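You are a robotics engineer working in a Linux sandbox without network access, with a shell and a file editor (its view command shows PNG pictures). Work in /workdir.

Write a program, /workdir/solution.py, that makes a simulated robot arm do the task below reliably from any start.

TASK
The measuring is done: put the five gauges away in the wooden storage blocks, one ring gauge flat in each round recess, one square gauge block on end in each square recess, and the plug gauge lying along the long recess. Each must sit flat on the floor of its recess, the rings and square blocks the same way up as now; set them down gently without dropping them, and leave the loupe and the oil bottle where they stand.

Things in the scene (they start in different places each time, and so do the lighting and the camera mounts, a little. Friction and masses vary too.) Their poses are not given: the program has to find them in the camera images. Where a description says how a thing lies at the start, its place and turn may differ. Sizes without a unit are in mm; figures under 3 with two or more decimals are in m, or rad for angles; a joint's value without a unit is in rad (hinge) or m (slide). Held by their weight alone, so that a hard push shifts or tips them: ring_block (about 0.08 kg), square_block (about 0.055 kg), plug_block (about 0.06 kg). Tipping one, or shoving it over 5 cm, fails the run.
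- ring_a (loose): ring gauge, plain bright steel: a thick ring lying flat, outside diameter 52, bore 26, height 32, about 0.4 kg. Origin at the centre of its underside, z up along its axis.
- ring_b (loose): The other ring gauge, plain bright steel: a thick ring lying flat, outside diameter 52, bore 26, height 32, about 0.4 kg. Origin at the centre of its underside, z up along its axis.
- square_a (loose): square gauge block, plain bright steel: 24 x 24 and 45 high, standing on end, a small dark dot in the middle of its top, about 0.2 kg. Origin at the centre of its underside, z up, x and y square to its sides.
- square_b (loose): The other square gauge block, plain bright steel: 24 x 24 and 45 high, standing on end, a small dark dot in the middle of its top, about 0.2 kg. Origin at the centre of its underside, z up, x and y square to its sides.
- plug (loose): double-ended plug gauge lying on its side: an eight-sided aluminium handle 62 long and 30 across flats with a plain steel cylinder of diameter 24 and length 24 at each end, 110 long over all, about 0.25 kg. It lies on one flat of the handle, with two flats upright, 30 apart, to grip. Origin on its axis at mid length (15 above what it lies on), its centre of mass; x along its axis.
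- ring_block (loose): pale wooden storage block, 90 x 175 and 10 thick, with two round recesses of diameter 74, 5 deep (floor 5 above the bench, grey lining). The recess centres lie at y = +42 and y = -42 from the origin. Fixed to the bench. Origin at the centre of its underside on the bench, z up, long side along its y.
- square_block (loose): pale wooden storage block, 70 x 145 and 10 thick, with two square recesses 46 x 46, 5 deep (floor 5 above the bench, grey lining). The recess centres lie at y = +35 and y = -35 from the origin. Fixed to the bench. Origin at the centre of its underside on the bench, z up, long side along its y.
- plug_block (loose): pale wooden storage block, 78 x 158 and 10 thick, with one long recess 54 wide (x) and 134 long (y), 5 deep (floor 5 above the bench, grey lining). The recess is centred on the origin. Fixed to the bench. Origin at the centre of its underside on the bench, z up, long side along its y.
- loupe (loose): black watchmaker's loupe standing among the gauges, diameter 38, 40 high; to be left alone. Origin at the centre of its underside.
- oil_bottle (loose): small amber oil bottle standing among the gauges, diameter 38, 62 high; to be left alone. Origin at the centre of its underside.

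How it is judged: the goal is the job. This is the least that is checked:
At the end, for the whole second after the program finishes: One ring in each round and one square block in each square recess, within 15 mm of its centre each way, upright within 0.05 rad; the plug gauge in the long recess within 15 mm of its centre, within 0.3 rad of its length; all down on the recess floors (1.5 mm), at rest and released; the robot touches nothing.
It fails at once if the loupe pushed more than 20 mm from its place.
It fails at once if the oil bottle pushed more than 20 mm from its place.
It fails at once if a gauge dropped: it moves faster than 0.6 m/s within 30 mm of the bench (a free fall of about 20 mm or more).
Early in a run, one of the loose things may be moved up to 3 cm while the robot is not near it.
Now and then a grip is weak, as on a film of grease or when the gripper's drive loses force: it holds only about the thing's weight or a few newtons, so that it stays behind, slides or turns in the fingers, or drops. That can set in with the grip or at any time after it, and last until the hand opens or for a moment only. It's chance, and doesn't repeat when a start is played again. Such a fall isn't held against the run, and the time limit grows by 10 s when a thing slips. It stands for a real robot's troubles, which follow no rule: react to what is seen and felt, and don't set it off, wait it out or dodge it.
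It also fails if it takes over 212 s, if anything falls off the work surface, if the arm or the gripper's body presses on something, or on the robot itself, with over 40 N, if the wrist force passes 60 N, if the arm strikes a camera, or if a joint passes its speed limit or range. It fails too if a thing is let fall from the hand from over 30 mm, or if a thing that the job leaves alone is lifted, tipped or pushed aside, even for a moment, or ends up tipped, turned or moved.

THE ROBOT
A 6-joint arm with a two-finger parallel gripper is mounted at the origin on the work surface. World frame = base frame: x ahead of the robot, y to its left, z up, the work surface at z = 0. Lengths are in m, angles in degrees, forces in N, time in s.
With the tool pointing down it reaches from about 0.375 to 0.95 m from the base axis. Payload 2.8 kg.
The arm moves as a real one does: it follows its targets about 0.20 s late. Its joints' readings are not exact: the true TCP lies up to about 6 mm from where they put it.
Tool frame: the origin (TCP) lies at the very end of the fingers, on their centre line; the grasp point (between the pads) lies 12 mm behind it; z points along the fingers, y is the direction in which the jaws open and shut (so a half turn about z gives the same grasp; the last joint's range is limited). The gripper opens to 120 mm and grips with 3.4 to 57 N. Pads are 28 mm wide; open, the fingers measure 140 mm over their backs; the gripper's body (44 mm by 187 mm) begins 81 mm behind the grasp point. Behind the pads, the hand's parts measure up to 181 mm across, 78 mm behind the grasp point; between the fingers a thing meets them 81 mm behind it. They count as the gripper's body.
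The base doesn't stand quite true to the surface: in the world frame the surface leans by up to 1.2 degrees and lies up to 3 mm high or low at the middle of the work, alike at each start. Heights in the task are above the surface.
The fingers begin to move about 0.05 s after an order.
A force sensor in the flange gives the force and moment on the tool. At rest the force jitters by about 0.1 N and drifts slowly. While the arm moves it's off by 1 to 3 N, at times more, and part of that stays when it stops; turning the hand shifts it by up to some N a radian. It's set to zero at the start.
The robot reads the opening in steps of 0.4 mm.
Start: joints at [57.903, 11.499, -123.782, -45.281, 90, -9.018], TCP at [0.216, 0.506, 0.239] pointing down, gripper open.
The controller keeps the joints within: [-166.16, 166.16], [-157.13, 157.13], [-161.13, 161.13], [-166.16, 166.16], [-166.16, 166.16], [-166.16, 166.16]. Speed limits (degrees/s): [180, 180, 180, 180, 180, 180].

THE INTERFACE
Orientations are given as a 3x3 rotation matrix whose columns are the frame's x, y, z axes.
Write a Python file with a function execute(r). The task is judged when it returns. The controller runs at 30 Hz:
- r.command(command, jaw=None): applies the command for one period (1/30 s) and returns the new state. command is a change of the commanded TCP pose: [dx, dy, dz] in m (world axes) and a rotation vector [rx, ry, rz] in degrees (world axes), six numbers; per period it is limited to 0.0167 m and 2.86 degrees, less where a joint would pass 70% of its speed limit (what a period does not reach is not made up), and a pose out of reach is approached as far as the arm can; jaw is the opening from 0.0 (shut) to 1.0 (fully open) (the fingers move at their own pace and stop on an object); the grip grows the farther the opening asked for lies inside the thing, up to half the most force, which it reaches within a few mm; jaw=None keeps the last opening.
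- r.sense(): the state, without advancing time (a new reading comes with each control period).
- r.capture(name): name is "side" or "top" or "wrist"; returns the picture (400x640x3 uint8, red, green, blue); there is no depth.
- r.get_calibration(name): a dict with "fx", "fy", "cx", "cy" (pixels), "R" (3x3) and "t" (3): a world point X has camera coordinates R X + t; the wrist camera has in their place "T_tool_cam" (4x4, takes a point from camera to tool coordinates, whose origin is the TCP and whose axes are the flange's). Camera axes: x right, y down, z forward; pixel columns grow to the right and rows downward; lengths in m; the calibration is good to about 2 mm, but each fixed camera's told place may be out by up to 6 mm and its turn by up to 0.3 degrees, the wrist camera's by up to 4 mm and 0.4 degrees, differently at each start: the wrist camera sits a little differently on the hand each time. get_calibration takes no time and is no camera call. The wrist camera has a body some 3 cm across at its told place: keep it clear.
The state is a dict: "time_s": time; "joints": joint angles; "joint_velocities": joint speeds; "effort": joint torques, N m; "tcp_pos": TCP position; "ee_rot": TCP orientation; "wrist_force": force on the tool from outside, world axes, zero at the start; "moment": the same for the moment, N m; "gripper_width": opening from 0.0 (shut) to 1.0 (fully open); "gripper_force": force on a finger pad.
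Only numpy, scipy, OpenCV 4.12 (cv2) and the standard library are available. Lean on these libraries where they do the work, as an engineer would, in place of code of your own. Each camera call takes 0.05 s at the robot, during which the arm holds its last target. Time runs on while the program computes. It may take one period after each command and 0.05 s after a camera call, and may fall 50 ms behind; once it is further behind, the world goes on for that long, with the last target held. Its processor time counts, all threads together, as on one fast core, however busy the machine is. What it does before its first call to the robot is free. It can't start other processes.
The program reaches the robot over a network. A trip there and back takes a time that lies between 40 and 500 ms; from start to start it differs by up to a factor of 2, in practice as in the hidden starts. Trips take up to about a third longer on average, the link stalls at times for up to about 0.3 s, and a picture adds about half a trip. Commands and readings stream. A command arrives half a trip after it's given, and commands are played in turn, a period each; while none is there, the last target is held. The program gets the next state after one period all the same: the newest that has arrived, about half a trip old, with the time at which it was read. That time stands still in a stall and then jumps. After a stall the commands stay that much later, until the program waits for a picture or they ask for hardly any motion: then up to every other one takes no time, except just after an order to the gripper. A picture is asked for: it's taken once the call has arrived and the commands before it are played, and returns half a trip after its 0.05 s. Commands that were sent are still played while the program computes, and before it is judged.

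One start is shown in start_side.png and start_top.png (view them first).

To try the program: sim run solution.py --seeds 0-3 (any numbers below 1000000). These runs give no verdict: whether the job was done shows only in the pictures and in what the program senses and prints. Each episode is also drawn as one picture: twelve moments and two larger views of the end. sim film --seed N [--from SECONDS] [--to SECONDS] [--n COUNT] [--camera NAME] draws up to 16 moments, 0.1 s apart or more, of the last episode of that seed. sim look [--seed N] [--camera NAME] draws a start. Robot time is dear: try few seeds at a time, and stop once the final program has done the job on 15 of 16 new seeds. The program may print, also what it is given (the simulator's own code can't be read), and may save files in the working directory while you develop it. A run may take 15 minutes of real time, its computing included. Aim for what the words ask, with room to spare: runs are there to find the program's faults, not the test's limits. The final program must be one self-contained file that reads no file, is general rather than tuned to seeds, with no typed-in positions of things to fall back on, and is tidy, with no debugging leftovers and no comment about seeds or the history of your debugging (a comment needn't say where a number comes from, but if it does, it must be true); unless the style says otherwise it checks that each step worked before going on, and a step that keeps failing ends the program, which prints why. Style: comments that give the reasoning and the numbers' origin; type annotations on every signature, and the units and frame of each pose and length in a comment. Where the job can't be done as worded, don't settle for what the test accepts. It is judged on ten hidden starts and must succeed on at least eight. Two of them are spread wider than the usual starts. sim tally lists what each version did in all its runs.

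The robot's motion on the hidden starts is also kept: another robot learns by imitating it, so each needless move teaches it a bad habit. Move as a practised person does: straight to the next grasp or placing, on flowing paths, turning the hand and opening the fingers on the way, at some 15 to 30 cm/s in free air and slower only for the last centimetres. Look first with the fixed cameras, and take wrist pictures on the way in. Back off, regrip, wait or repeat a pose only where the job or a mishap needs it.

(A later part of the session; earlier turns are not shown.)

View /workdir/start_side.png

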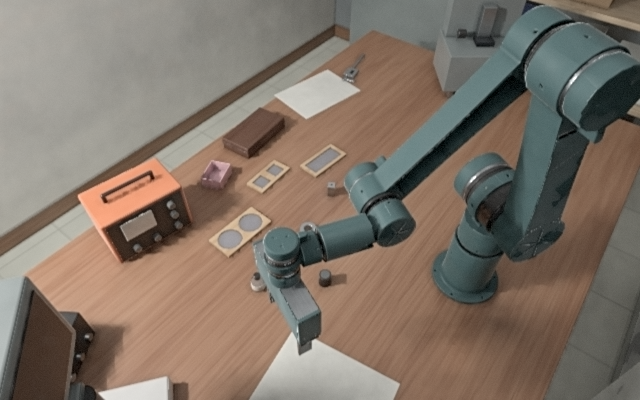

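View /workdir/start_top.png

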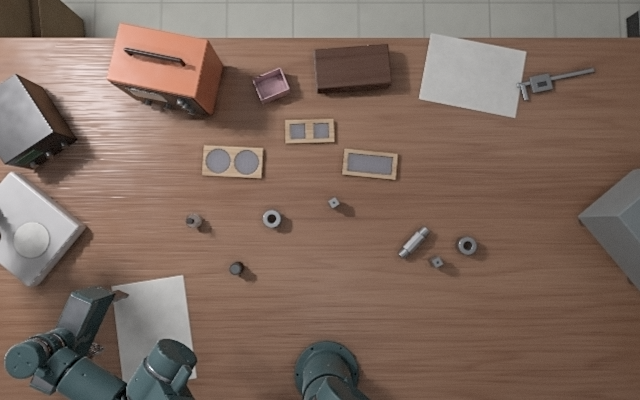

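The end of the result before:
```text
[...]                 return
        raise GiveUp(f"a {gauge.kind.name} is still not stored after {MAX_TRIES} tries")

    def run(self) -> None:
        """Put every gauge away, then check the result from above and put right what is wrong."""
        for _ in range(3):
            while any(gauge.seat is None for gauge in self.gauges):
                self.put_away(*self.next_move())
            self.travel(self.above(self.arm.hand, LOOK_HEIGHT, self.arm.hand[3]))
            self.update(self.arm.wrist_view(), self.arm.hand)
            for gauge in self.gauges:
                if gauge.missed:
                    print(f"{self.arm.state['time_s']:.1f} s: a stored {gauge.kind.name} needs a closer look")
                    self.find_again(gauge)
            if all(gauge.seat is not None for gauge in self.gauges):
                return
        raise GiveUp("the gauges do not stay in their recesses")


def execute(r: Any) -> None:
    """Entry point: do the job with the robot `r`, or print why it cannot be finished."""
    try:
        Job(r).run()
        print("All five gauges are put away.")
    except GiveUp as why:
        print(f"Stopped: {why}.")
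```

```bash
cd /workdir; sed -n 278,560p solution.py
```

```bash
cd /workdir; sed -n 560,868p solution.py
```

```text
        pad = int((np.hypot(*kind.discs[:, :2].T).max() + kind.discs[0, 2] + 25 * MM) / cell)
        half = int(np.ceil(reach / cell))
        # Warped at twice the size and then halved, or the brushed steel would alias into false edges.
        corner, size = guess[:2] - (half + pad + 0.25) * cell, 2 * (half + pad) + 1
        warp = self.matrix @ np.array([[cell / 2, 0, corner[0]], [0, cell / 2, corner[1]], [0, 0, z], [0, 0, 1]])
        light, grey, clear = (
            cv2.resize(cv2.warpPerspective(layer, warp, (2 * size, 2 * size), None,
                                           cv2.INTER_LINEAR | cv2.WARP_INVERSE_MAP, cv2.BORDER_REPLICATE),
                       (size, size), interpolation=cv2.INTER_AREA) for layer in (self.light, self.grey, self.clear))
        light = np.log(light)
        # Squaring the complex gradient keeps an edge's direction but not which side is brighter, and
        # makes straight wood grain cancel round a closed outline. Contrast saturates above 0.07 a cell.
        slopes = [cv2.Sobel(a, -1, 1, 0, scale=1 / 8) + 1j * cv2.Sobel(a, -1, 0, 1, scale=1 / 8)
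                  for a in (light, grey * 0.7)]
        edge = sum(g * g for g in slopes) / (sum(np.abs(g) ** 2 for g in slopes) + 0.07 ** 2)
        contrast = np.clip(light - cv2.blur(light, (2 * pad + 1,) * 2), -0.7, 0.7)
        layers = (np.array([edge.real, edge.imag, (grey - 0.3) * on_wood, contrast]) * clear).astype(np.float32)
        shifted = np.lib.stride_tricks.sliding_window_view(layers, (2 * half + 1,) * 2, axis=(1, 2))

        offsets = cell * np.arange(-half, half + 1)
        spots = guess[:2] + np.dstack(np.meshgrid(offsets, offsets))
        barred = np.zeros(spots.shape[:2], bool)
        for x, y, radius in taken[np.abs(taken[:, :2] - guess[:2]).max(1) < reach + taken[:, 2]]:
            barred |= np.hypot(spots[..., 0] - x, spots[..., 1] - y) < radius
        edges = kind.edges[::2] if kind.seats else kind.edges
        parts = [edges, edges, kind.grey, kind.light]
        points = np.vstack([part[:, :3] for part in parts])
        layer = np.repeat(np.arange(4), [len(part) for part in parts])
        best, best_score = guess, -np.inf
        for yaw in yaws:
            normal = -np.exp(2j * (np.arctan2(edges[:, 4], edges[:, 3]) + yaw)) / len(edges)
            weights = np.r_[normal.real, normal.imag, kind.grey[:, 3], kind.light[:, 3]].astype(np.float32)
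            ray = to_world(np.r_[guess[:3], yaw], points) - self.eye
            flat = (self.eye + ray * (z - self.eye[2]) / ray[:, 2:] - guess[:3])[:, :2]
            i, j = np.clip(np.round(flat / cell).astype(int) + pad, 0, 2 * pad).T
            score = np.where(barred, -np.inf, np.einsum("k,kab->ab", weights, shifted[layer, j, i]))
            at = np.unravel_index(np.argmax(score), score.shape)
            if score[at] > best_score:
                best, best_score = np.array([*spots[at], guess[2], yaw]), float(score[at])
        return best, best_score

    def fit(self, kind: Kind, start: Array, z_sigma: float) -> Fit:
        """Pull the outline onto the picture's edges; start[2] is trusted to `z_sigma` (m)."""
        points, tangents = kind.edges[:, :3].copy(), kind.edges[:, 3:6]
        # Where a recess wall faces the camera, the colour changes at its foot and not at the rim.
        facing = np.sum(np.cross(UP, tangents) @ turn(start[3]).T * (self.eye - to_world(start, points)), 1) > 0
        points[facing, 2] -= kind.edges[facing, 6]
        pose = start.copy()
        for span in (4.0, 3.0, 2.5):  # pixels searched on either side of the outline
            pixels = self.project(to_world(pose, points))
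            along = self.project(to_world(pose, points + tangents * MM)) - pixels
            along /= np.linalg.norm(along, axis=1, keepdims=True)
            across = along[:, ::-1] * [1, -1]
            steps = np.arange(-span - 0.5, span + 0.6, 0.25)
            scan = pixels[:, None] + steps[:, None] * across[:, None]
            light, warmth = (sum(self.sample(layer, scan + k * along[:, None]) for k in (-1, 0, 1))
                             for layer in (self.light, self.warmth))
            strength = np.hypot(light[:, 4:] - light[:, :-4], 2 * (warmth[:, 4:] - warmth[:, :-4])) \
                / (light.mean(1, keepdims=True) + 1)
            steps = steps[2:-2]
            peak = np.argmax(strength * np.exp(-0.25 * (steps / span) ** 2), axis=1)
            visible = self.sample(self.clear, scan).min(1) > 0.9
            # An edge is a step of 5% a pixel or more (the grain stays below that) inside the scan.
            found = visible & (strength.max(1) > 0.05) & (peak > 0) & (peak < len(steps) - 1)
            if found.sum() < 10:
                return Fit(start, np.inf, 0.0, float(visible.mean()))
            targets = (pixels + steps[peak, None] * across)[found]

            def misses(p: Array) -> Array:
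                """Distances to the edges in pixels, then weak pulls towards the start."""
                turned = p if kind.period else np.r_[p[:3], start[3]]  # turning a circle would pass for a change of size
                miss = np.sum((self.project(to_world(turned, points[found])) - targets) * across[found], 1)
                return np.r_[miss, 0.1 * (p - start) / [0.02, 0.02, np.inf, 0.2], 0.5 * (p[2] - start[2]) / z_sigma]

            result = least_squares(misses, pose, loss="soft_l1", f_scale=0.5, x_scale=[MM, MM, MM, 0.02],
                                   max_nfev=8, xtol=1e-4, ftol=1e-3)
            pose = result.x
        jac = result.jac[:-1]
        spread = np.sqrt(np.linalg.inv(jac.T @ jac + np.eye(4))[2, 2])
        on_edge = np.abs(result.fun[:found.sum()]) < 1.0
        return Fit(pose, float(spread), float(on_edge.sum() / visible.sum()), float(visible.mean()))


def all_yaws(kind: Kind) -> Array:
    """Yaws (rad) that cover every way `kind` can lie, finely enough for its length."""
    return np.arange(0, kind.period, np.radians(15 if kind is SQUARE else 7.5)) if kind.period else np.zeros(1)


def near_yaws(kind: Kind, yaw: float) -> Array:
    """Yaws (rad) to try for a `kind` that was last seen at `yaw`."""
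    return all_yaws(kind) if kind.period < np.pi else yaw + np.radians([-15, -7.5, 0, 7.5, 15])


def candidates(kind: Kind, blobs: Array) -> list[Array]:
    """World poses within the arm's reach at which `blobs` (as View.blobs gives them) could be a `kind`."""
    radius = np.hypot(blobs[:, 0], blobs[:, 1])
    alike = blobs[(np.abs(blobs[:, 2:4] - kind.patch).max(1) < 14 * MM) & (radius > 0.3) & (radius < 0.95)]
    if len(kind.seats) == 2:
        spacing = kind.seats[1] - kind.seats[0]
        spots = [(*(a + b) / 2, np.arctan2(*(b - a)[::-1])) for a, b in itertools.combinations(alike[:, :2], 2)
                 if abs(np.linalg.norm(b - a) - spacing) < 8 * MM]
    else:
        spots = alike[:, [0, 1, 4]]
    poses: list[Array] = []
    for x, y, heading in spots:
        if all(np.hypot(x - p[0], y - p[1]) > 6 * MM for p in poses):
            # A block's long side is its y axis.
            poses.append(np.array([x, y, 0.0, heading - np.pi / 2 * bool(kind.seats)]))
    return poses


# ---------------------------------------------------------------------------------------------
# Arm. A "hand pose" is (x, y, z, yaw, pitch): the TCP in the world, the heading of the tool x axis
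# (not wrapped, so that it tracks the last joint), and the lean about the jaw axis (0 = straight down).
# ---------------------------------------------------------------------------------------------

RATE = 30             # control periods a second
FULL_OPEN = 120 * MM
SPEED = 0.28          # m/s in free air
ACCELERATION = 0.8    # m/s^2, peak
LEAD = 0.09 * RATE    # periods; logged moves fit a delay of 0.15 s and then a first-order lag of 0.09 s
TURN_SPEED = 1.25     # rad/s, below the controller's 1.5
MIN_RADIUS = 0.39     # m from the base axis; pointing down, the arm reaches no nearer than 0.375
MAX_TWIST = np.radians(140)  # of the hand from the arm's heading; the last joint stops at 166 degrees
FINGER_HALF_WIDTH, FINGER_THICKNESS = 14 * MM, 10 * MM


def hand_rotation(hand: Array) -> Array:
    """World orientation of the tool at a hand pose."""
    return Rotation.from_euler("ZYX", [hand[3], hand[4], np.pi]).as_matrix()


def ease(distance: float, speed: float = SPEED, acceleration: float = ACCELERATION) -> Array:
    """Share of `distance` covered after each period, speeding up and slowing down along a cosine."""
    distance = max(abs(distance), 1e-6)
    ramp = min(np.pi * speed / (2 * acceleration), np.sqrt(np.pi * distance / (2 * acceleration)))
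    duration = max(distance / speed, ramp) + ramp
    pace = tukey(int(duration * RATE) + 3, 2 * ramp / duration)[1:-1]
    return np.cumsum(pace) / pace.sum()


def delayed(shares: Array, start: int, length: int) -> Array:
    """An `ease` profile that begins at period `start` of a move `length` periods long."""
    return np.r_[np.zeros(start), shares, np.ones(length)][:length]


class Arm:
    """Streams hand poses to the robot and keeps track of the commanded one."""

    def __init__(self, robot: Any) -> None:
        self.robot = robot
        self.state = robot.sense()
        self.pos, self.rot = np.array(self.state["tcp_pos"]), np.array(self.state["ee_rot"])  # as sent, world
        joints = np.radians(self.state["joints"])
        heading = np.arctan2(self.rot[1, 0], self.rot[0, 0])
        twist = joints[0] - joints[5]
        self.hand = np.r_[self.pos, twist + wrap(heading - twist), 0.0]
        self.motion = np.zeros(5)  # change of the hand pose in the last period
        self.opening = FULL_OPEN   # m, as last ordered
        self.lens = robot.get_calibration("wrist")
        self.mount = np.array(self.lens["T_tool_cam"])  # camera to tool
        self.mount_checked = False

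    @property
    def width(self) -> float:
        """Measured opening (m)."""
        return self.state["gripper_width"] * FULL_OPEN

    def step(self, hand: Array, opening: float | None = None) -> None:
        """Command a hand pose, and an opening (m) if given, for one period.

        The target runs ahead by the arm's lag, so that the arm keeps to the path and stops promptly.
        """
        self.motion, self.hand = hand - self.hand, hand.copy()
        target = hand + LEAD * self.motion
        rot = hand_rotation(target)
        change = np.r_[target[:3] - self.pos, Rotation.from_matrix(rot @ self.rot.T).as_rotvec(degrees=True)]
        self.pos, self.rot = target[:3], rot
        self.state = self.robot.command(change, None if opening is None else opening / FULL_OPEN)
        self.opening = self.opening if opening is None else opening

    def hold(self, periods: int, opening: float | None = None) -> None:
        """Keep the pose for some periods, ordering `opening` (m) in the first."""
        for i in range(periods):
            self.step(self.hand, None if i else opening)

    def brake(self) -> None:
        """Run out smoothly from a move that was cut short."""
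        motion = self.motion
        for share in np.linspace(1, 0, 8)[1:]:
            self.step(self.hand + motion * share)

    def hide(self, view: View, boxes: list[tuple]) -> View:
        """Mask parts of the hand in `view`: boxes as (x, y, z) ranges in mm in the tool frame."""
        for ranges in boxes:
            view.hide(np.array(list(itertools.product(*ranges))) * MM @ self.rot.T + self.pos)
        return view

    def top_view(self) -> View:
        """A picture from the top camera, with fingers, body and wrist masked out."""
        lens = self.robot.get_calibration("top")
        view = View(self.robot.capture("top"), lens, np.array(lens["R"]), np.array(lens["t"]))
        return self.hide(view, [((-14, 14), (-70, 70), (0, -90)), ((-40, 40), (-95, 95), (-90, -330))])

    def view_from(self, image: Array, tcp: Array, rot: Array) -> View:
        """A wrist picture, placed by the TCP position (m) and tool orientation at which it was taken."""
        to_camera = (rot @ self.mount[:3, :3]).T
        return View(image, self.lens, to_camera, -to_camera @ (tcp + rot @ self.mount[:3, 3]))

    def check_mount(self, image: Array) -> None:
        """The camera sits up to 4 mm off its told place; the open fingers in `image` show by how much."""
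        down, kind = hand_rotation(np.zeros(5)), fingers(self.width)
        view = self.view_from(image, np.zeros(3), down)
        fit = view.fit(kind, view.search(kind, np.zeros(4), 6 * MM, np.zeros(1))[0], 5 * MM)
        if fit.support > 0.8 and np.linalg.norm(fit.pose[:3]) < 8 * MM:
            self.mount[:3, 3] -= down.T @ fit.pose[:3]
            self.mount_checked = True

    def wrist_view(self) -> View:
        """A wrist picture with the hand masked out, taken as the arm comes to rest."""
        self.hold(7)  # the arm's delay
        for _ in range(3):
            image = self.robot.capture("wrist")
            self.state = self.robot.sense()
            if np.abs(self.state["joint_velocities"]).max() < 1.5:  # degrees/s
                break
        # At rest the reading is the target, so any motion the controller clipped is made up from here.
        tcp, self.rot = np.array(self.state["tcp_pos"]), np.array(self.state["ee_rot"])
        self.hand[:3] = self.pos = tcp
        if not self.mount_checked and self.width > 60 * MM:
            self.check_mount(image)
        half = self.width / 2 / MM
        boxes = [((-22, 17), (-110, 110), (-93, -130))]  # body, then fingers and slides, a little oversize
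        for s in (-1, 1):
            boxes += [((-17, 17), (s * (half - 1), s * (half + 14)), (2, -90)),
                      ((-22, 22), (s * half, s * 110), (-90, -130))]
        return self.hide(self.view_from(image, tcp, self.rot), boxes)


# ---------------------------------------------------------------------------------------------
# The scene
# ---------------------------------------------------------------------------------------------

@dataclass(eq=False)
class Thing:
    """A gauge, a block or a bystander, as last seen."""
    kind: Kind
    pose: Array                    # world
    surveyed: Array | None = None  # world x, y by the top camera, until the wrist camera has seen it
    rise: float = 0.0              # m, its underside above the bench
    fresh: bool = False            # found in the latest wrist picture, or just put down
    missed: bool = False           # not found when its place was last in plain view
    seat: int | None = None        # the recess that a gauge is stored in

    def discs(self, grow: float = 0.0) -> Array:
        """Rows (x, y, radius), world, that cover it with `grow` (m) to spare."""
        return np.c_[to_world(self.pose, self.kind.discs * [1, 1, 0])[:, :2], self.kind.discs[:, 2] + grow]

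    def covers(self, xy: Array, grow: float) -> bool:
        """Whether the world point `xy` is within `grow` (m) of its footprint."""
        discs = self.discs(grow)
        return bool(np.any(np.hypot(*(discs[:, :2] - xy[:2]).T) < discs[:, 2]))

    def seat_pose(self, seat: int) -> Array:
        """World pose of a gauge in the middle of this block's recess, its x along the block."""
        return np.r_[to_world(self.pose, np.array([0, self.kind.seats[seat], FLOOR])), self.pose[3] + np.pi / 2]


def gaps(hands: Array, half: tuple[float, float], thing: Thing) -> Array:
    """Level distance (m) from `thing` to a rectangle of half sizes `half` (m, tool x, y) at each hand pose."""
    discs = thing.discs()
    local = ((discs[:, 0] - hands[:, :1]) + 1j * (discs[:, 1] - hands[:, 1:2])) * np.exp(-1j * hands[:, 3:4])
    outside = np.hypot(np.maximum(np.abs(local.real) - half[0], 0), np.maximum(np.abs(local.imag) - half[1], 0))
    return (outside - discs[:, 2]).min(1)


def finger_half(opening: float) -> tuple[float, float]:
    """Half sizes (m, tool x, y) of the rectangle over the backs of the fingers at `opening` (m)."""
    return FINGER_HALF_WIDTH, opening / 2 + FINGER_THICKNESS


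class Bench:
    """The surface as a plane in the world, refined by every height that the wrist camera measures."""
```

```text
    """The surface as a plane in the world, refined by every height that the wrist camera measures."""

    def __init__(self) -> None:
        # Weighted rows (1, x - 0.5, y | z). It starts level, give or take 5 mm and 0.7 degrees.
        self.rows = np.c_[np.diag([1 / (5 * MM), 1 / 0.012, 1 / 0.012]), np.zeros(3)]
        self.plane = np.zeros(3)

    def add(self, point: Array, sigma: float) -> None:
        """Take in a world point on the surface, its height good to `sigma` (m)."""
        self.rows = np.vstack([self.rows, np.array([1, point[0] - 0.5, point[1], point[2]]) / sigma])
        self.plane = np.linalg.lstsq(self.rows[:, :3], self.rows[:, 3], rcond=None)[0]

    def z(self, xy: Array) -> Any:
        """World height (m) of the surface under one world point or under rows of them."""
        return self.plane[0] + self.plane[1] * (xy[..., 0] - 0.5) + self.plane[2] * xy[..., 1]


MIN_SCORE = 0.55  # of View.search: things in full view score 0.7 to 2.5, bare wood and shadows under 0.4


def survey(view: View) -> list[Thing]:
    """Everything in the job, from a top picture. The most distinctive kinds choose first."""
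    blobs, things = view.blobs(30 * MM), []
    wanted = {**dict.fromkeys(HOME.values(), 1), RING: 2, PLUG: 1, SQUARE: 2, LOUPE: 1, BOTTLE: 1}

    def free(pose: Array) -> bool:
        """Whether no thing has been found at this world pose yet."""
        return not any(thing.covers(pose, 10 * MM) for thing in things)

    def take(kind: Kind, matches: list[tuple[Array, float]], least: float) -> None:
        """Accept the best matches that score `least` or more, as many as are wanted."""
        for pose, score in sorted(matches, key=lambda match: -match[1]):
            # Clutter can outscore the faint bottle, so whatever else resembles it is avoided as well.
            if ((wanted[kind] > 0 or kind is BOTTLE) and score > least and free(pose)
                    and (kind is not SQUARE or view.shows_dot(pose))):
                pose = view.fit(kind, pose, 0.1 * MM).pose
                things.append(Thing(kind, pose, surveyed=pose[:2].copy()))
                wanted[kind] -= 1

    def by_patch(kind: Kind) -> None:
        """Try the grey patches of its size. In trials the bottle scored 0.7 or more, blocks and plug 1, the rest 1.3."""
        least = MIN_SCORE if kind is BOTTLE else 0.9 if kind.seats or kind is PLUG else 1.25
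        take(kind, [view.search(kind, pose, 10 * MM, all_yaws(kind) if kind is SQUARE else pose[3:])
                    for pose in candidates(kind, blobs) if free(pose)], least)

    def by_grid(kind: Kind) -> None:
        """If it touches paper or a neighbour its patch misleads: try all that is grey in front of the arm."""
        if wanted[kind] > 0:
            grid = np.array([(x, y, 0, 0) for x in np.arange(0.18, 0.85, 0.04) for y in np.arange(-0.72, 0.73, 0.04)
                             if 0.33 < np.hypot(x, y) < 0.85])
            grey = view.read(cv2.dilate(view.grey, np.ones((15, 15))), np.array([0, 0, 30 * MM, 0]), grid) > 0.5
            take(kind, [view.search(kind, pose, 20 * MM, all_yaws(kind)) for pose in grid[grey] if free(pose)], MIN_SCORE)
        if wanted[kind] > 0:
            raise Mishap(f"the top camera does not show every {kind.name}")

    # The three small kinds resemble each other, so each takes its clear matches before any takes a weak one.
    for group in [*([kind] for kind in (*HOME.values(), RING, PLUG)), [SQUARE, LOUPE, BOTTLE]]:
        for method, kind in itertools.product((by_patch, by_grid), group):
            method(kind)
    return things


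# ---------------------------------------------------------------------------------------------
# The job
# ---------------------------------------------------------------------------------------------

LOOK_HEIGHT = 100 * MM  # fingertips above the bench for a picture of a grasp; clears the 62 mm bottle
CARRY_HEIGHT = 35 * MM  # underside above the bench where the way is free: low, in case it slips
HEADROOM = 16 * MM      # over whatever is passed
SEARCH_REACH = 45 * MM  # a thing may be moved 30 mm, and top camera and arm disagree by up to 15 mm
GRASP_GAP = (6 * MM, 12 * MM)  # least and preferred play between a pad and the gauge on the way down
RELEASE_GAP = 8 * MM    # the hand strays up to 5 mm sideways in a brisk lift
FIRM = 15.0             # N on a pad; a sound grip gives 28
SQUEEZE = 14 * MM       # ordered inside the gauge: full grip, and fingers that close show a loss
MAX_TRIES = 5           # for each gauge


class Job:
    """What is known of the scene, and the steps that put the gauges away."""

    def __init__(self, robot: Any) -> None:
        self.arm = Arm(robot)
        self.bench = Bench()
        for tries_left in (2, 1, 0):
            try:
                self.things = survey(self.arm.top_view())
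                break
            except Mishap as why:
                if not tries_left:
                    raise GiveUp(why) from why
        self.gauges = [t for t in self.things if t.kind in HOME]
        self.blocks = {kind: next(t for t in self.things if t.kind is block) for kind, block in HOME.items()}
        self.blocks[FALLEN] = self.blocks[SQUARE]
        self.shifts: list[Array] = []   # world x, y: wrist camera less top camera, one for each thing
        self.held: Thing | None = None
        self.gripped_at = self.arm.hand  # hand pose of the latest grasp

    @property
    def hang(self) -> float:
        """Distance (m) from the fingertips down to the held gauge's underside; 0 with an empty hand."""
        return 0.0 if self.held is None else self.gripped_at[2] - self.held.pose[2]

    # ---- seeing

    def locate(self, view: View, thing: Thing, reach: float, yaws: Array) -> Fit | None:
        """Fit `thing` within `reach` (m) of where it should be; None if it does not show there."""
        kind = thing.kind
        taken = [t.discs(8 * MM) for t in self.things
                 if t is not thing and t is not self.held and not t.kind.seats and not kind.seats]
        pose, score = view.search(kind, thing.pose, reach, yaws, np.vstack([np.zeros((0, 3)), *taken]), not thing.rise)
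        if score < MIN_SCORE * (0.5 if thing.rise else 1):
            return None
        # Only a large outline in good view gives its own height; the rest stand on the bench as it is known.
        fit = view.fit(kind, pose, 10 * MM) if kind.seats or kind in (PLUG, RING) else None
        if fit is None or fit.z_sigma > 1.8 * MM or (fit.seen < 0.9 and not kind.seats):
            fit = view.fit(kind, pose, 2 * MM if thing.rise else 0.3 * MM)
            fit.z_sigma = np.inf
        fit.score = score
        return fit if fit.support > 0.5 and fit.seen > (0.25 if kind.seats else 0.4) else None

    def update(self, view: View, centre: Array, skip: Thing | None = None) -> None:
        """Correct the bench, and the things but `skip` round the world point `centre`, from a wrist picture."""
        for thing in self.things:  # blocks come first, and their heights help with the rest
            kind = thing.kind
            thing.fresh = False
            if thing is skip or not thing.covers(centre, 0.22 if kind.seats else 0.11):
                continue
            fit = self.locate(view, thing, 14 * MM if thing.rise else SEARCH_REACH, near_yaws(kind, thing.pose[3]))
            if fit is None:
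                thing.missed |= bool(view.read(view.clear, thing.pose, kind.edges).min() > 0.9)
                continue
            if thing.surveyed is not None:
                self.shifts.append(fit.pose[:2] - thing.surveyed)
            thing.pose, thing.surveyed, thing.fresh, thing.missed = fit.pose, None, True, False
            if not thing.rise and np.isfinite(fit.z_sigma):
                self.bench.add(fit.pose, np.hypot(fit.z_sigma, 1 * MM))
            for other in self.things:
                other.pose[2] = self.bench.z(other.pose) + other.rise
        # The top camera's error is much the same all over; a larger shift is a thing that was moved.
        shifts = [shift for shift in self.shifts if np.linalg.norm(shift) < 18 * MM]
        for thing in self.things:
            if shifts and thing.surveyed is not None:
                thing.pose[:2] = thing.surveyed + np.median(shifts, axis=0)

    def seat_of(self, gauge: Thing) -> int | None:
        """The recess that `gauge` lies wholly inside, if any. Each leaves about 11 mm of play."""
        block = self.blocks[gauge.kind]
        for seat in range(len(block.kind.seats)):
            middle = block.seat_pose(seat)
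            offset = (gauge.pose - middle)[:3] @ turn(middle[3])
            skew = abs(wrap(gauge.pose[3] - middle[3], gauge.kind.period)) if gauge.kind.period else 0.0
            swing = np.sin(skew) * (gauge.kind.patch[0] / 2)
            distance = np.abs(offset[:2]).max() if gauge.kind.period else np.hypot(*offset[:2])
            if distance + swing < 9 * MM:
                return seat
        return None

    def find_again(self, gauge: Thing) -> None:
        """Look for a gauge that fell or was set down doubtfully, from above its last known place."""
        last, kinds = gauge.pose.copy(), [SQUARE, FALLEN] if gauge.kind in (SQUARE, FALLEN) else [gauge.kind]
        for height, reach in ((LOOK_HEIGHT, 70 * MM), (2 * LOOK_HEIGHT, 180 * MM)):
            self.travel(self.above(last, height, self.arm.hand[3]), FULL_OPEN)
            view = self.arm.wrist_view()
            self.update(view, last, skip=gauge)
            # It may be on the bench or on a block: 5 or 10 mm up, or leaning between the two.
            options = []
            for kind, rise in itertools.product(kinds, (0.0, FLOOR)):
                gauge.kind, gauge.rise, gauge.pose = kind, rise, np.r_[last[:2], self.bench.z(last) + rise, 0.0]
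                fit = self.locate(view, gauge, reach, all_yaws(kind))
                if fit is None or bool(rise) != any(block.covers(fit.pose, 0.0) for block in self.blocks.values()):
                    continue
                # It has to be grey too: the bar between the square recesses has a fallen square's outline.
                if view.read(view.grey, fit.pose, kind.grey[kind.grey[:, 3] > 0]).mean() > 0.55:
                    options.append((fit.support + fit.score, kind, rise, fit.pose))
            if options:
                _, gauge.kind, gauge.rise, gauge.pose = max(options, key=lambda option: option[0])
                gauge.surveyed, gauge.fresh, gauge.missed = None, True, False
                if gauge.rise:
                    gauge.rise = float(np.clip(gauge.pose[2] - self.bench.z(gauge.pose), 3 * MM, 2 * FLOOR))
                if gauge.kind is SQUARE and not view.shows_dot(gauge.pose):
                    raise GiveUp("a square has landed upside down")
                gauge.seat = None if gauge.kind is FALLEN else self.seat_of(gauge)
                return
        raise GiveUp(f"the {kinds[0].name} is not to be seen near where it was last")

    # ---- planning

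    def hand_yaws(self, pose: Array, period: float) -> Array:
        """Hand yaws (rad) within the last joint's range that are square to a gauge at `pose`."""
        step = period or np.radians(10)
        heading = np.arctan2(pose[1], pose[0])
        base = pose[3] if period else self.arm.hand[3]
        yaws = heading + wrap(base - heading, step) + step * np.arange(-18, 19)
        return yaws[np.abs(yaws - heading) <= MAX_TWIST]

    def room(self, gauge: Thing, pose: Array, yaws: Array) -> dict[Thing, Array]:
        """For each standing thing, its distance (m) from fingers shut on `gauge` at `pose`, by hand yaw."""
        hands = np.c_[np.tile(pose[:3], (len(yaws), 1)), yaws]
        return {t: gaps(hands, finger_half(gauge.kind.width), t) for t in self.things
                if t is not gauge and not t.kind.seats}

    def yaw_costs(self, gauge: Thing, pose: Array) -> tuple[Array, Array, Array]:
        """Hand yaws for `gauge` at `pose`, the room (m) behind the fingers, and a cost in rad of turning.

        Each mm of room under 22 counts as 0.15 rad. A slight pull to the arm's heading keeps the
        last joint off its stops.
        """
        yaws = self.hand_yaws(pose, gauge.kind.period)
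        room = np.min(list(self.room(gauge, pose, yaws).values()), axis=0)
        return yaws, room, 0.3 * np.abs(yaws - np.arctan2(pose[1], pose[0])) + 0.15 * np.maximum(22 - room / MM, 0)

    def placing_costs(self, gauge: Thing, home: Array) -> tuple[Array, Array]:
        """Hand yaws and costs for the recess pose `home`. Turned along a block, the hand hides most of it."""
        yaws, _, costs = self.yaw_costs(gauge, home)
        return yaws, costs + 2.5 * np.cos(yaws - home[3]) ** 2

    def grasp_yaw(self, gauge: Thing, home: Array) -> tuple[float, float]:
        """The hand yaw (rad) that takes `gauge` on to the pose `home` with least turning, and its room (m)."""
        yaws, room, costs = self.yaw_costs(gauge, gauge.pose)
        later, later_costs = self.placing_costs(gauge, home)
        best = np.argmin(costs + np.abs(yaws - self.arm.hand[3]) + (np.abs(yaws[:, None] - later) + later_costs).min(1))
        return float(yaws[best]), float(room[best])

    def next_move(self) -> tuple[Thing, int]:
        """The gauge and recess that begin the shortest round; hemmed-in ones wait."""
        loose = [g for g in self.gauges if g.seat is None]
        used = [(self.blocks[g.kind], g.seat) for g in self.gauges]
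        seats = {(block, seat): block.seat_pose(seat)[:2] for block in self.blocks.values()
                 for seat in range(len(block.kind.seats)) if (block, seat) not in used}
        rooms = {g: self.room(g, g.pose, self.hand_yaws(g.pose, g.kind.period)) for g in loose}

        @functools.cache
        def crowding(gauge: Thing, left: frozenset[Thing]) -> float:
            """Cost, as m of travel, of too little room while the gauges `left` still lie about."""
            room = np.min([r for t, r in rooms[gauge].items() if t in left or t not in loose], axis=0).max()
            return 30 * max(18 * MM - room, 0)

        @functools.cache
        def best(at: tuple[float, ...], left: frozenset[Thing], free: frozenset[tuple[Thing, int]]) -> tuple:
            """Length (m), first gauge and first recess of the best round from the world x, y `at`."""
            rounds = [(np.linalg.norm(g.pose[:2] - at) + np.linalg.norm(g.pose[:2] - seats[s]) + crowding(g, left)
                       + best(tuple(seats[s]), left - {g}, free - {s})[0], g, s[1])
                      for g in loose if g in left for s in seats if s in free and s[0] is self.blocks[g.kind]]
            return min(rounds, key=lambda option: option[0], default=(0.0,))

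        return best(tuple(self.arm.hand[:2]), frozenset(loose), frozenset(seats))[1:]

    # ---- moving

    def above(self, xy: Array, height: float, yaw: float) -> Array:
        """Hand pose `height` (m) above the bench at the world point `xy`, pointing down."""
        return np.array([xy[0], xy[1], self.bench.z(xy) + height, yaw, 0.0])

    def safe_z(self, hands: Array, opening: float) -> Array:
        """Lowest world height (m) of the TCP at each hand pose that clears everything below it."""
        half = finger_half(opening)
        if self.held is not None:
            half = (self.held.kind.patch[0] / 2 + 4 * MM, half[1])
        lowest = np.full(len(hands), -np.inf)
        for thing in self.things:
            if thing is not self.held:
                near = gaps(hands, half, thing) < (12 * MM if thing.fresh else SEARCH_REACH)
                lowest[near] = np.maximum(lowest[near], thing.pose[2] + thing.kind.height)
        return lowest + HEADROOM + self.hang

    def route(self, goal: Array, opening: float, leave_z: float = -np.inf) -> Array:
        """Hand poses, one a period, to `goal`: rise, crossing and descent overlap as far as is safe.

        `opening` (m) is the widest the fingers get; the hand rises to `leave_z` (world) before it crosses.
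        """
        start = self.arm.hand
        span = np.linalg.norm(goal[:2] - start[:2])
        shares = max(ease(span), ease(np.linalg.norm(goal[3:] - start[3:]), TURN_SPEED, 4.0), key=len)
        line_ = start + np.outer(shares, goal - start)
        # Bow the line outwards where it would pass too near the base.
        nearest = min(MIN_RADIUS, np.hypot(*start[:2]), np.hypot(*goal[:2])) - 2 * MM
        outwards = np.outer(4 * shares * (1 - shares), line_[len(line_) // 2, :2])
        while np.hypot(*line_[:, :2].T).min() < nearest:
            line_[:, :2] += 0.01 * outwards
        # The first and last 2 mm of the crossing (turns taken at a 40 mm lever) belong to lift and descent.
        gone = np.linalg.norm((line_ - start) * [1, 1, 0, 0.04, 0.04], axis=1)
        to_go = np.linalg.norm((line_ - goal) * [1, 1, 0, 0.04, 0.04], axis=1)
        floor = self.safe_z(line_, opening)
        floor[gone < 20 * MM] = np.maximum(floor[gone < 20 * MM], leave_z)
        floor[(gone < 2 * MM) | (to_go < 2 * MM)] = -np.inf
        top = max(start[2], goal[2], floor.max() + 4 * MM)
        up, down = ease(top - start[2]), ease(top - goal[2], 0.2, 0.45)

        def lead(heights: Array, needed: Array) -> int:
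            """Periods by which a climb through `heights` must precede a crossing that needs `needed`."""
            padded = np.r_[heights, np.full(len(needed), top)]
            return next(n for n in range(len(heights) + 1) if np.all(padded[n:n + len(needed)] >= needed))

        wait = lead(start[2] + (top - start[2]) * up, floor)
        tail = lead(goal[2] + (top - goal[2]) * down, floor[::-1])
        length = max(wait + len(shares) + tail, len(up) + len(down) - 1)
        path = np.vstack([np.tile(start, (wait, 1)), line_, np.tile(goal, (length, 1))])[:length]
        path[:, 2] = start[2] + (top - start[2]) * delayed(up, 0, length) \
            + (goal[2] - top) * delayed(down, length - len(down), length)
        return path

    def check_hold(self) -> None:
        """Raise a Mishap if the held gauge is gone, or if the grip fails as it is being lifted."""
        arm, gauge = self.arm, self.held
        if gauge is None or arm.state["gripper_force"] > FIRM:
            return
        if arm.width < arm.opening + 4 * MM and arm.state["gripper_force"] < 2:
            gauge.pose[:2] = arm.state["tcp_pos"][:2]
            self.held, gauge.fresh = None, False
```

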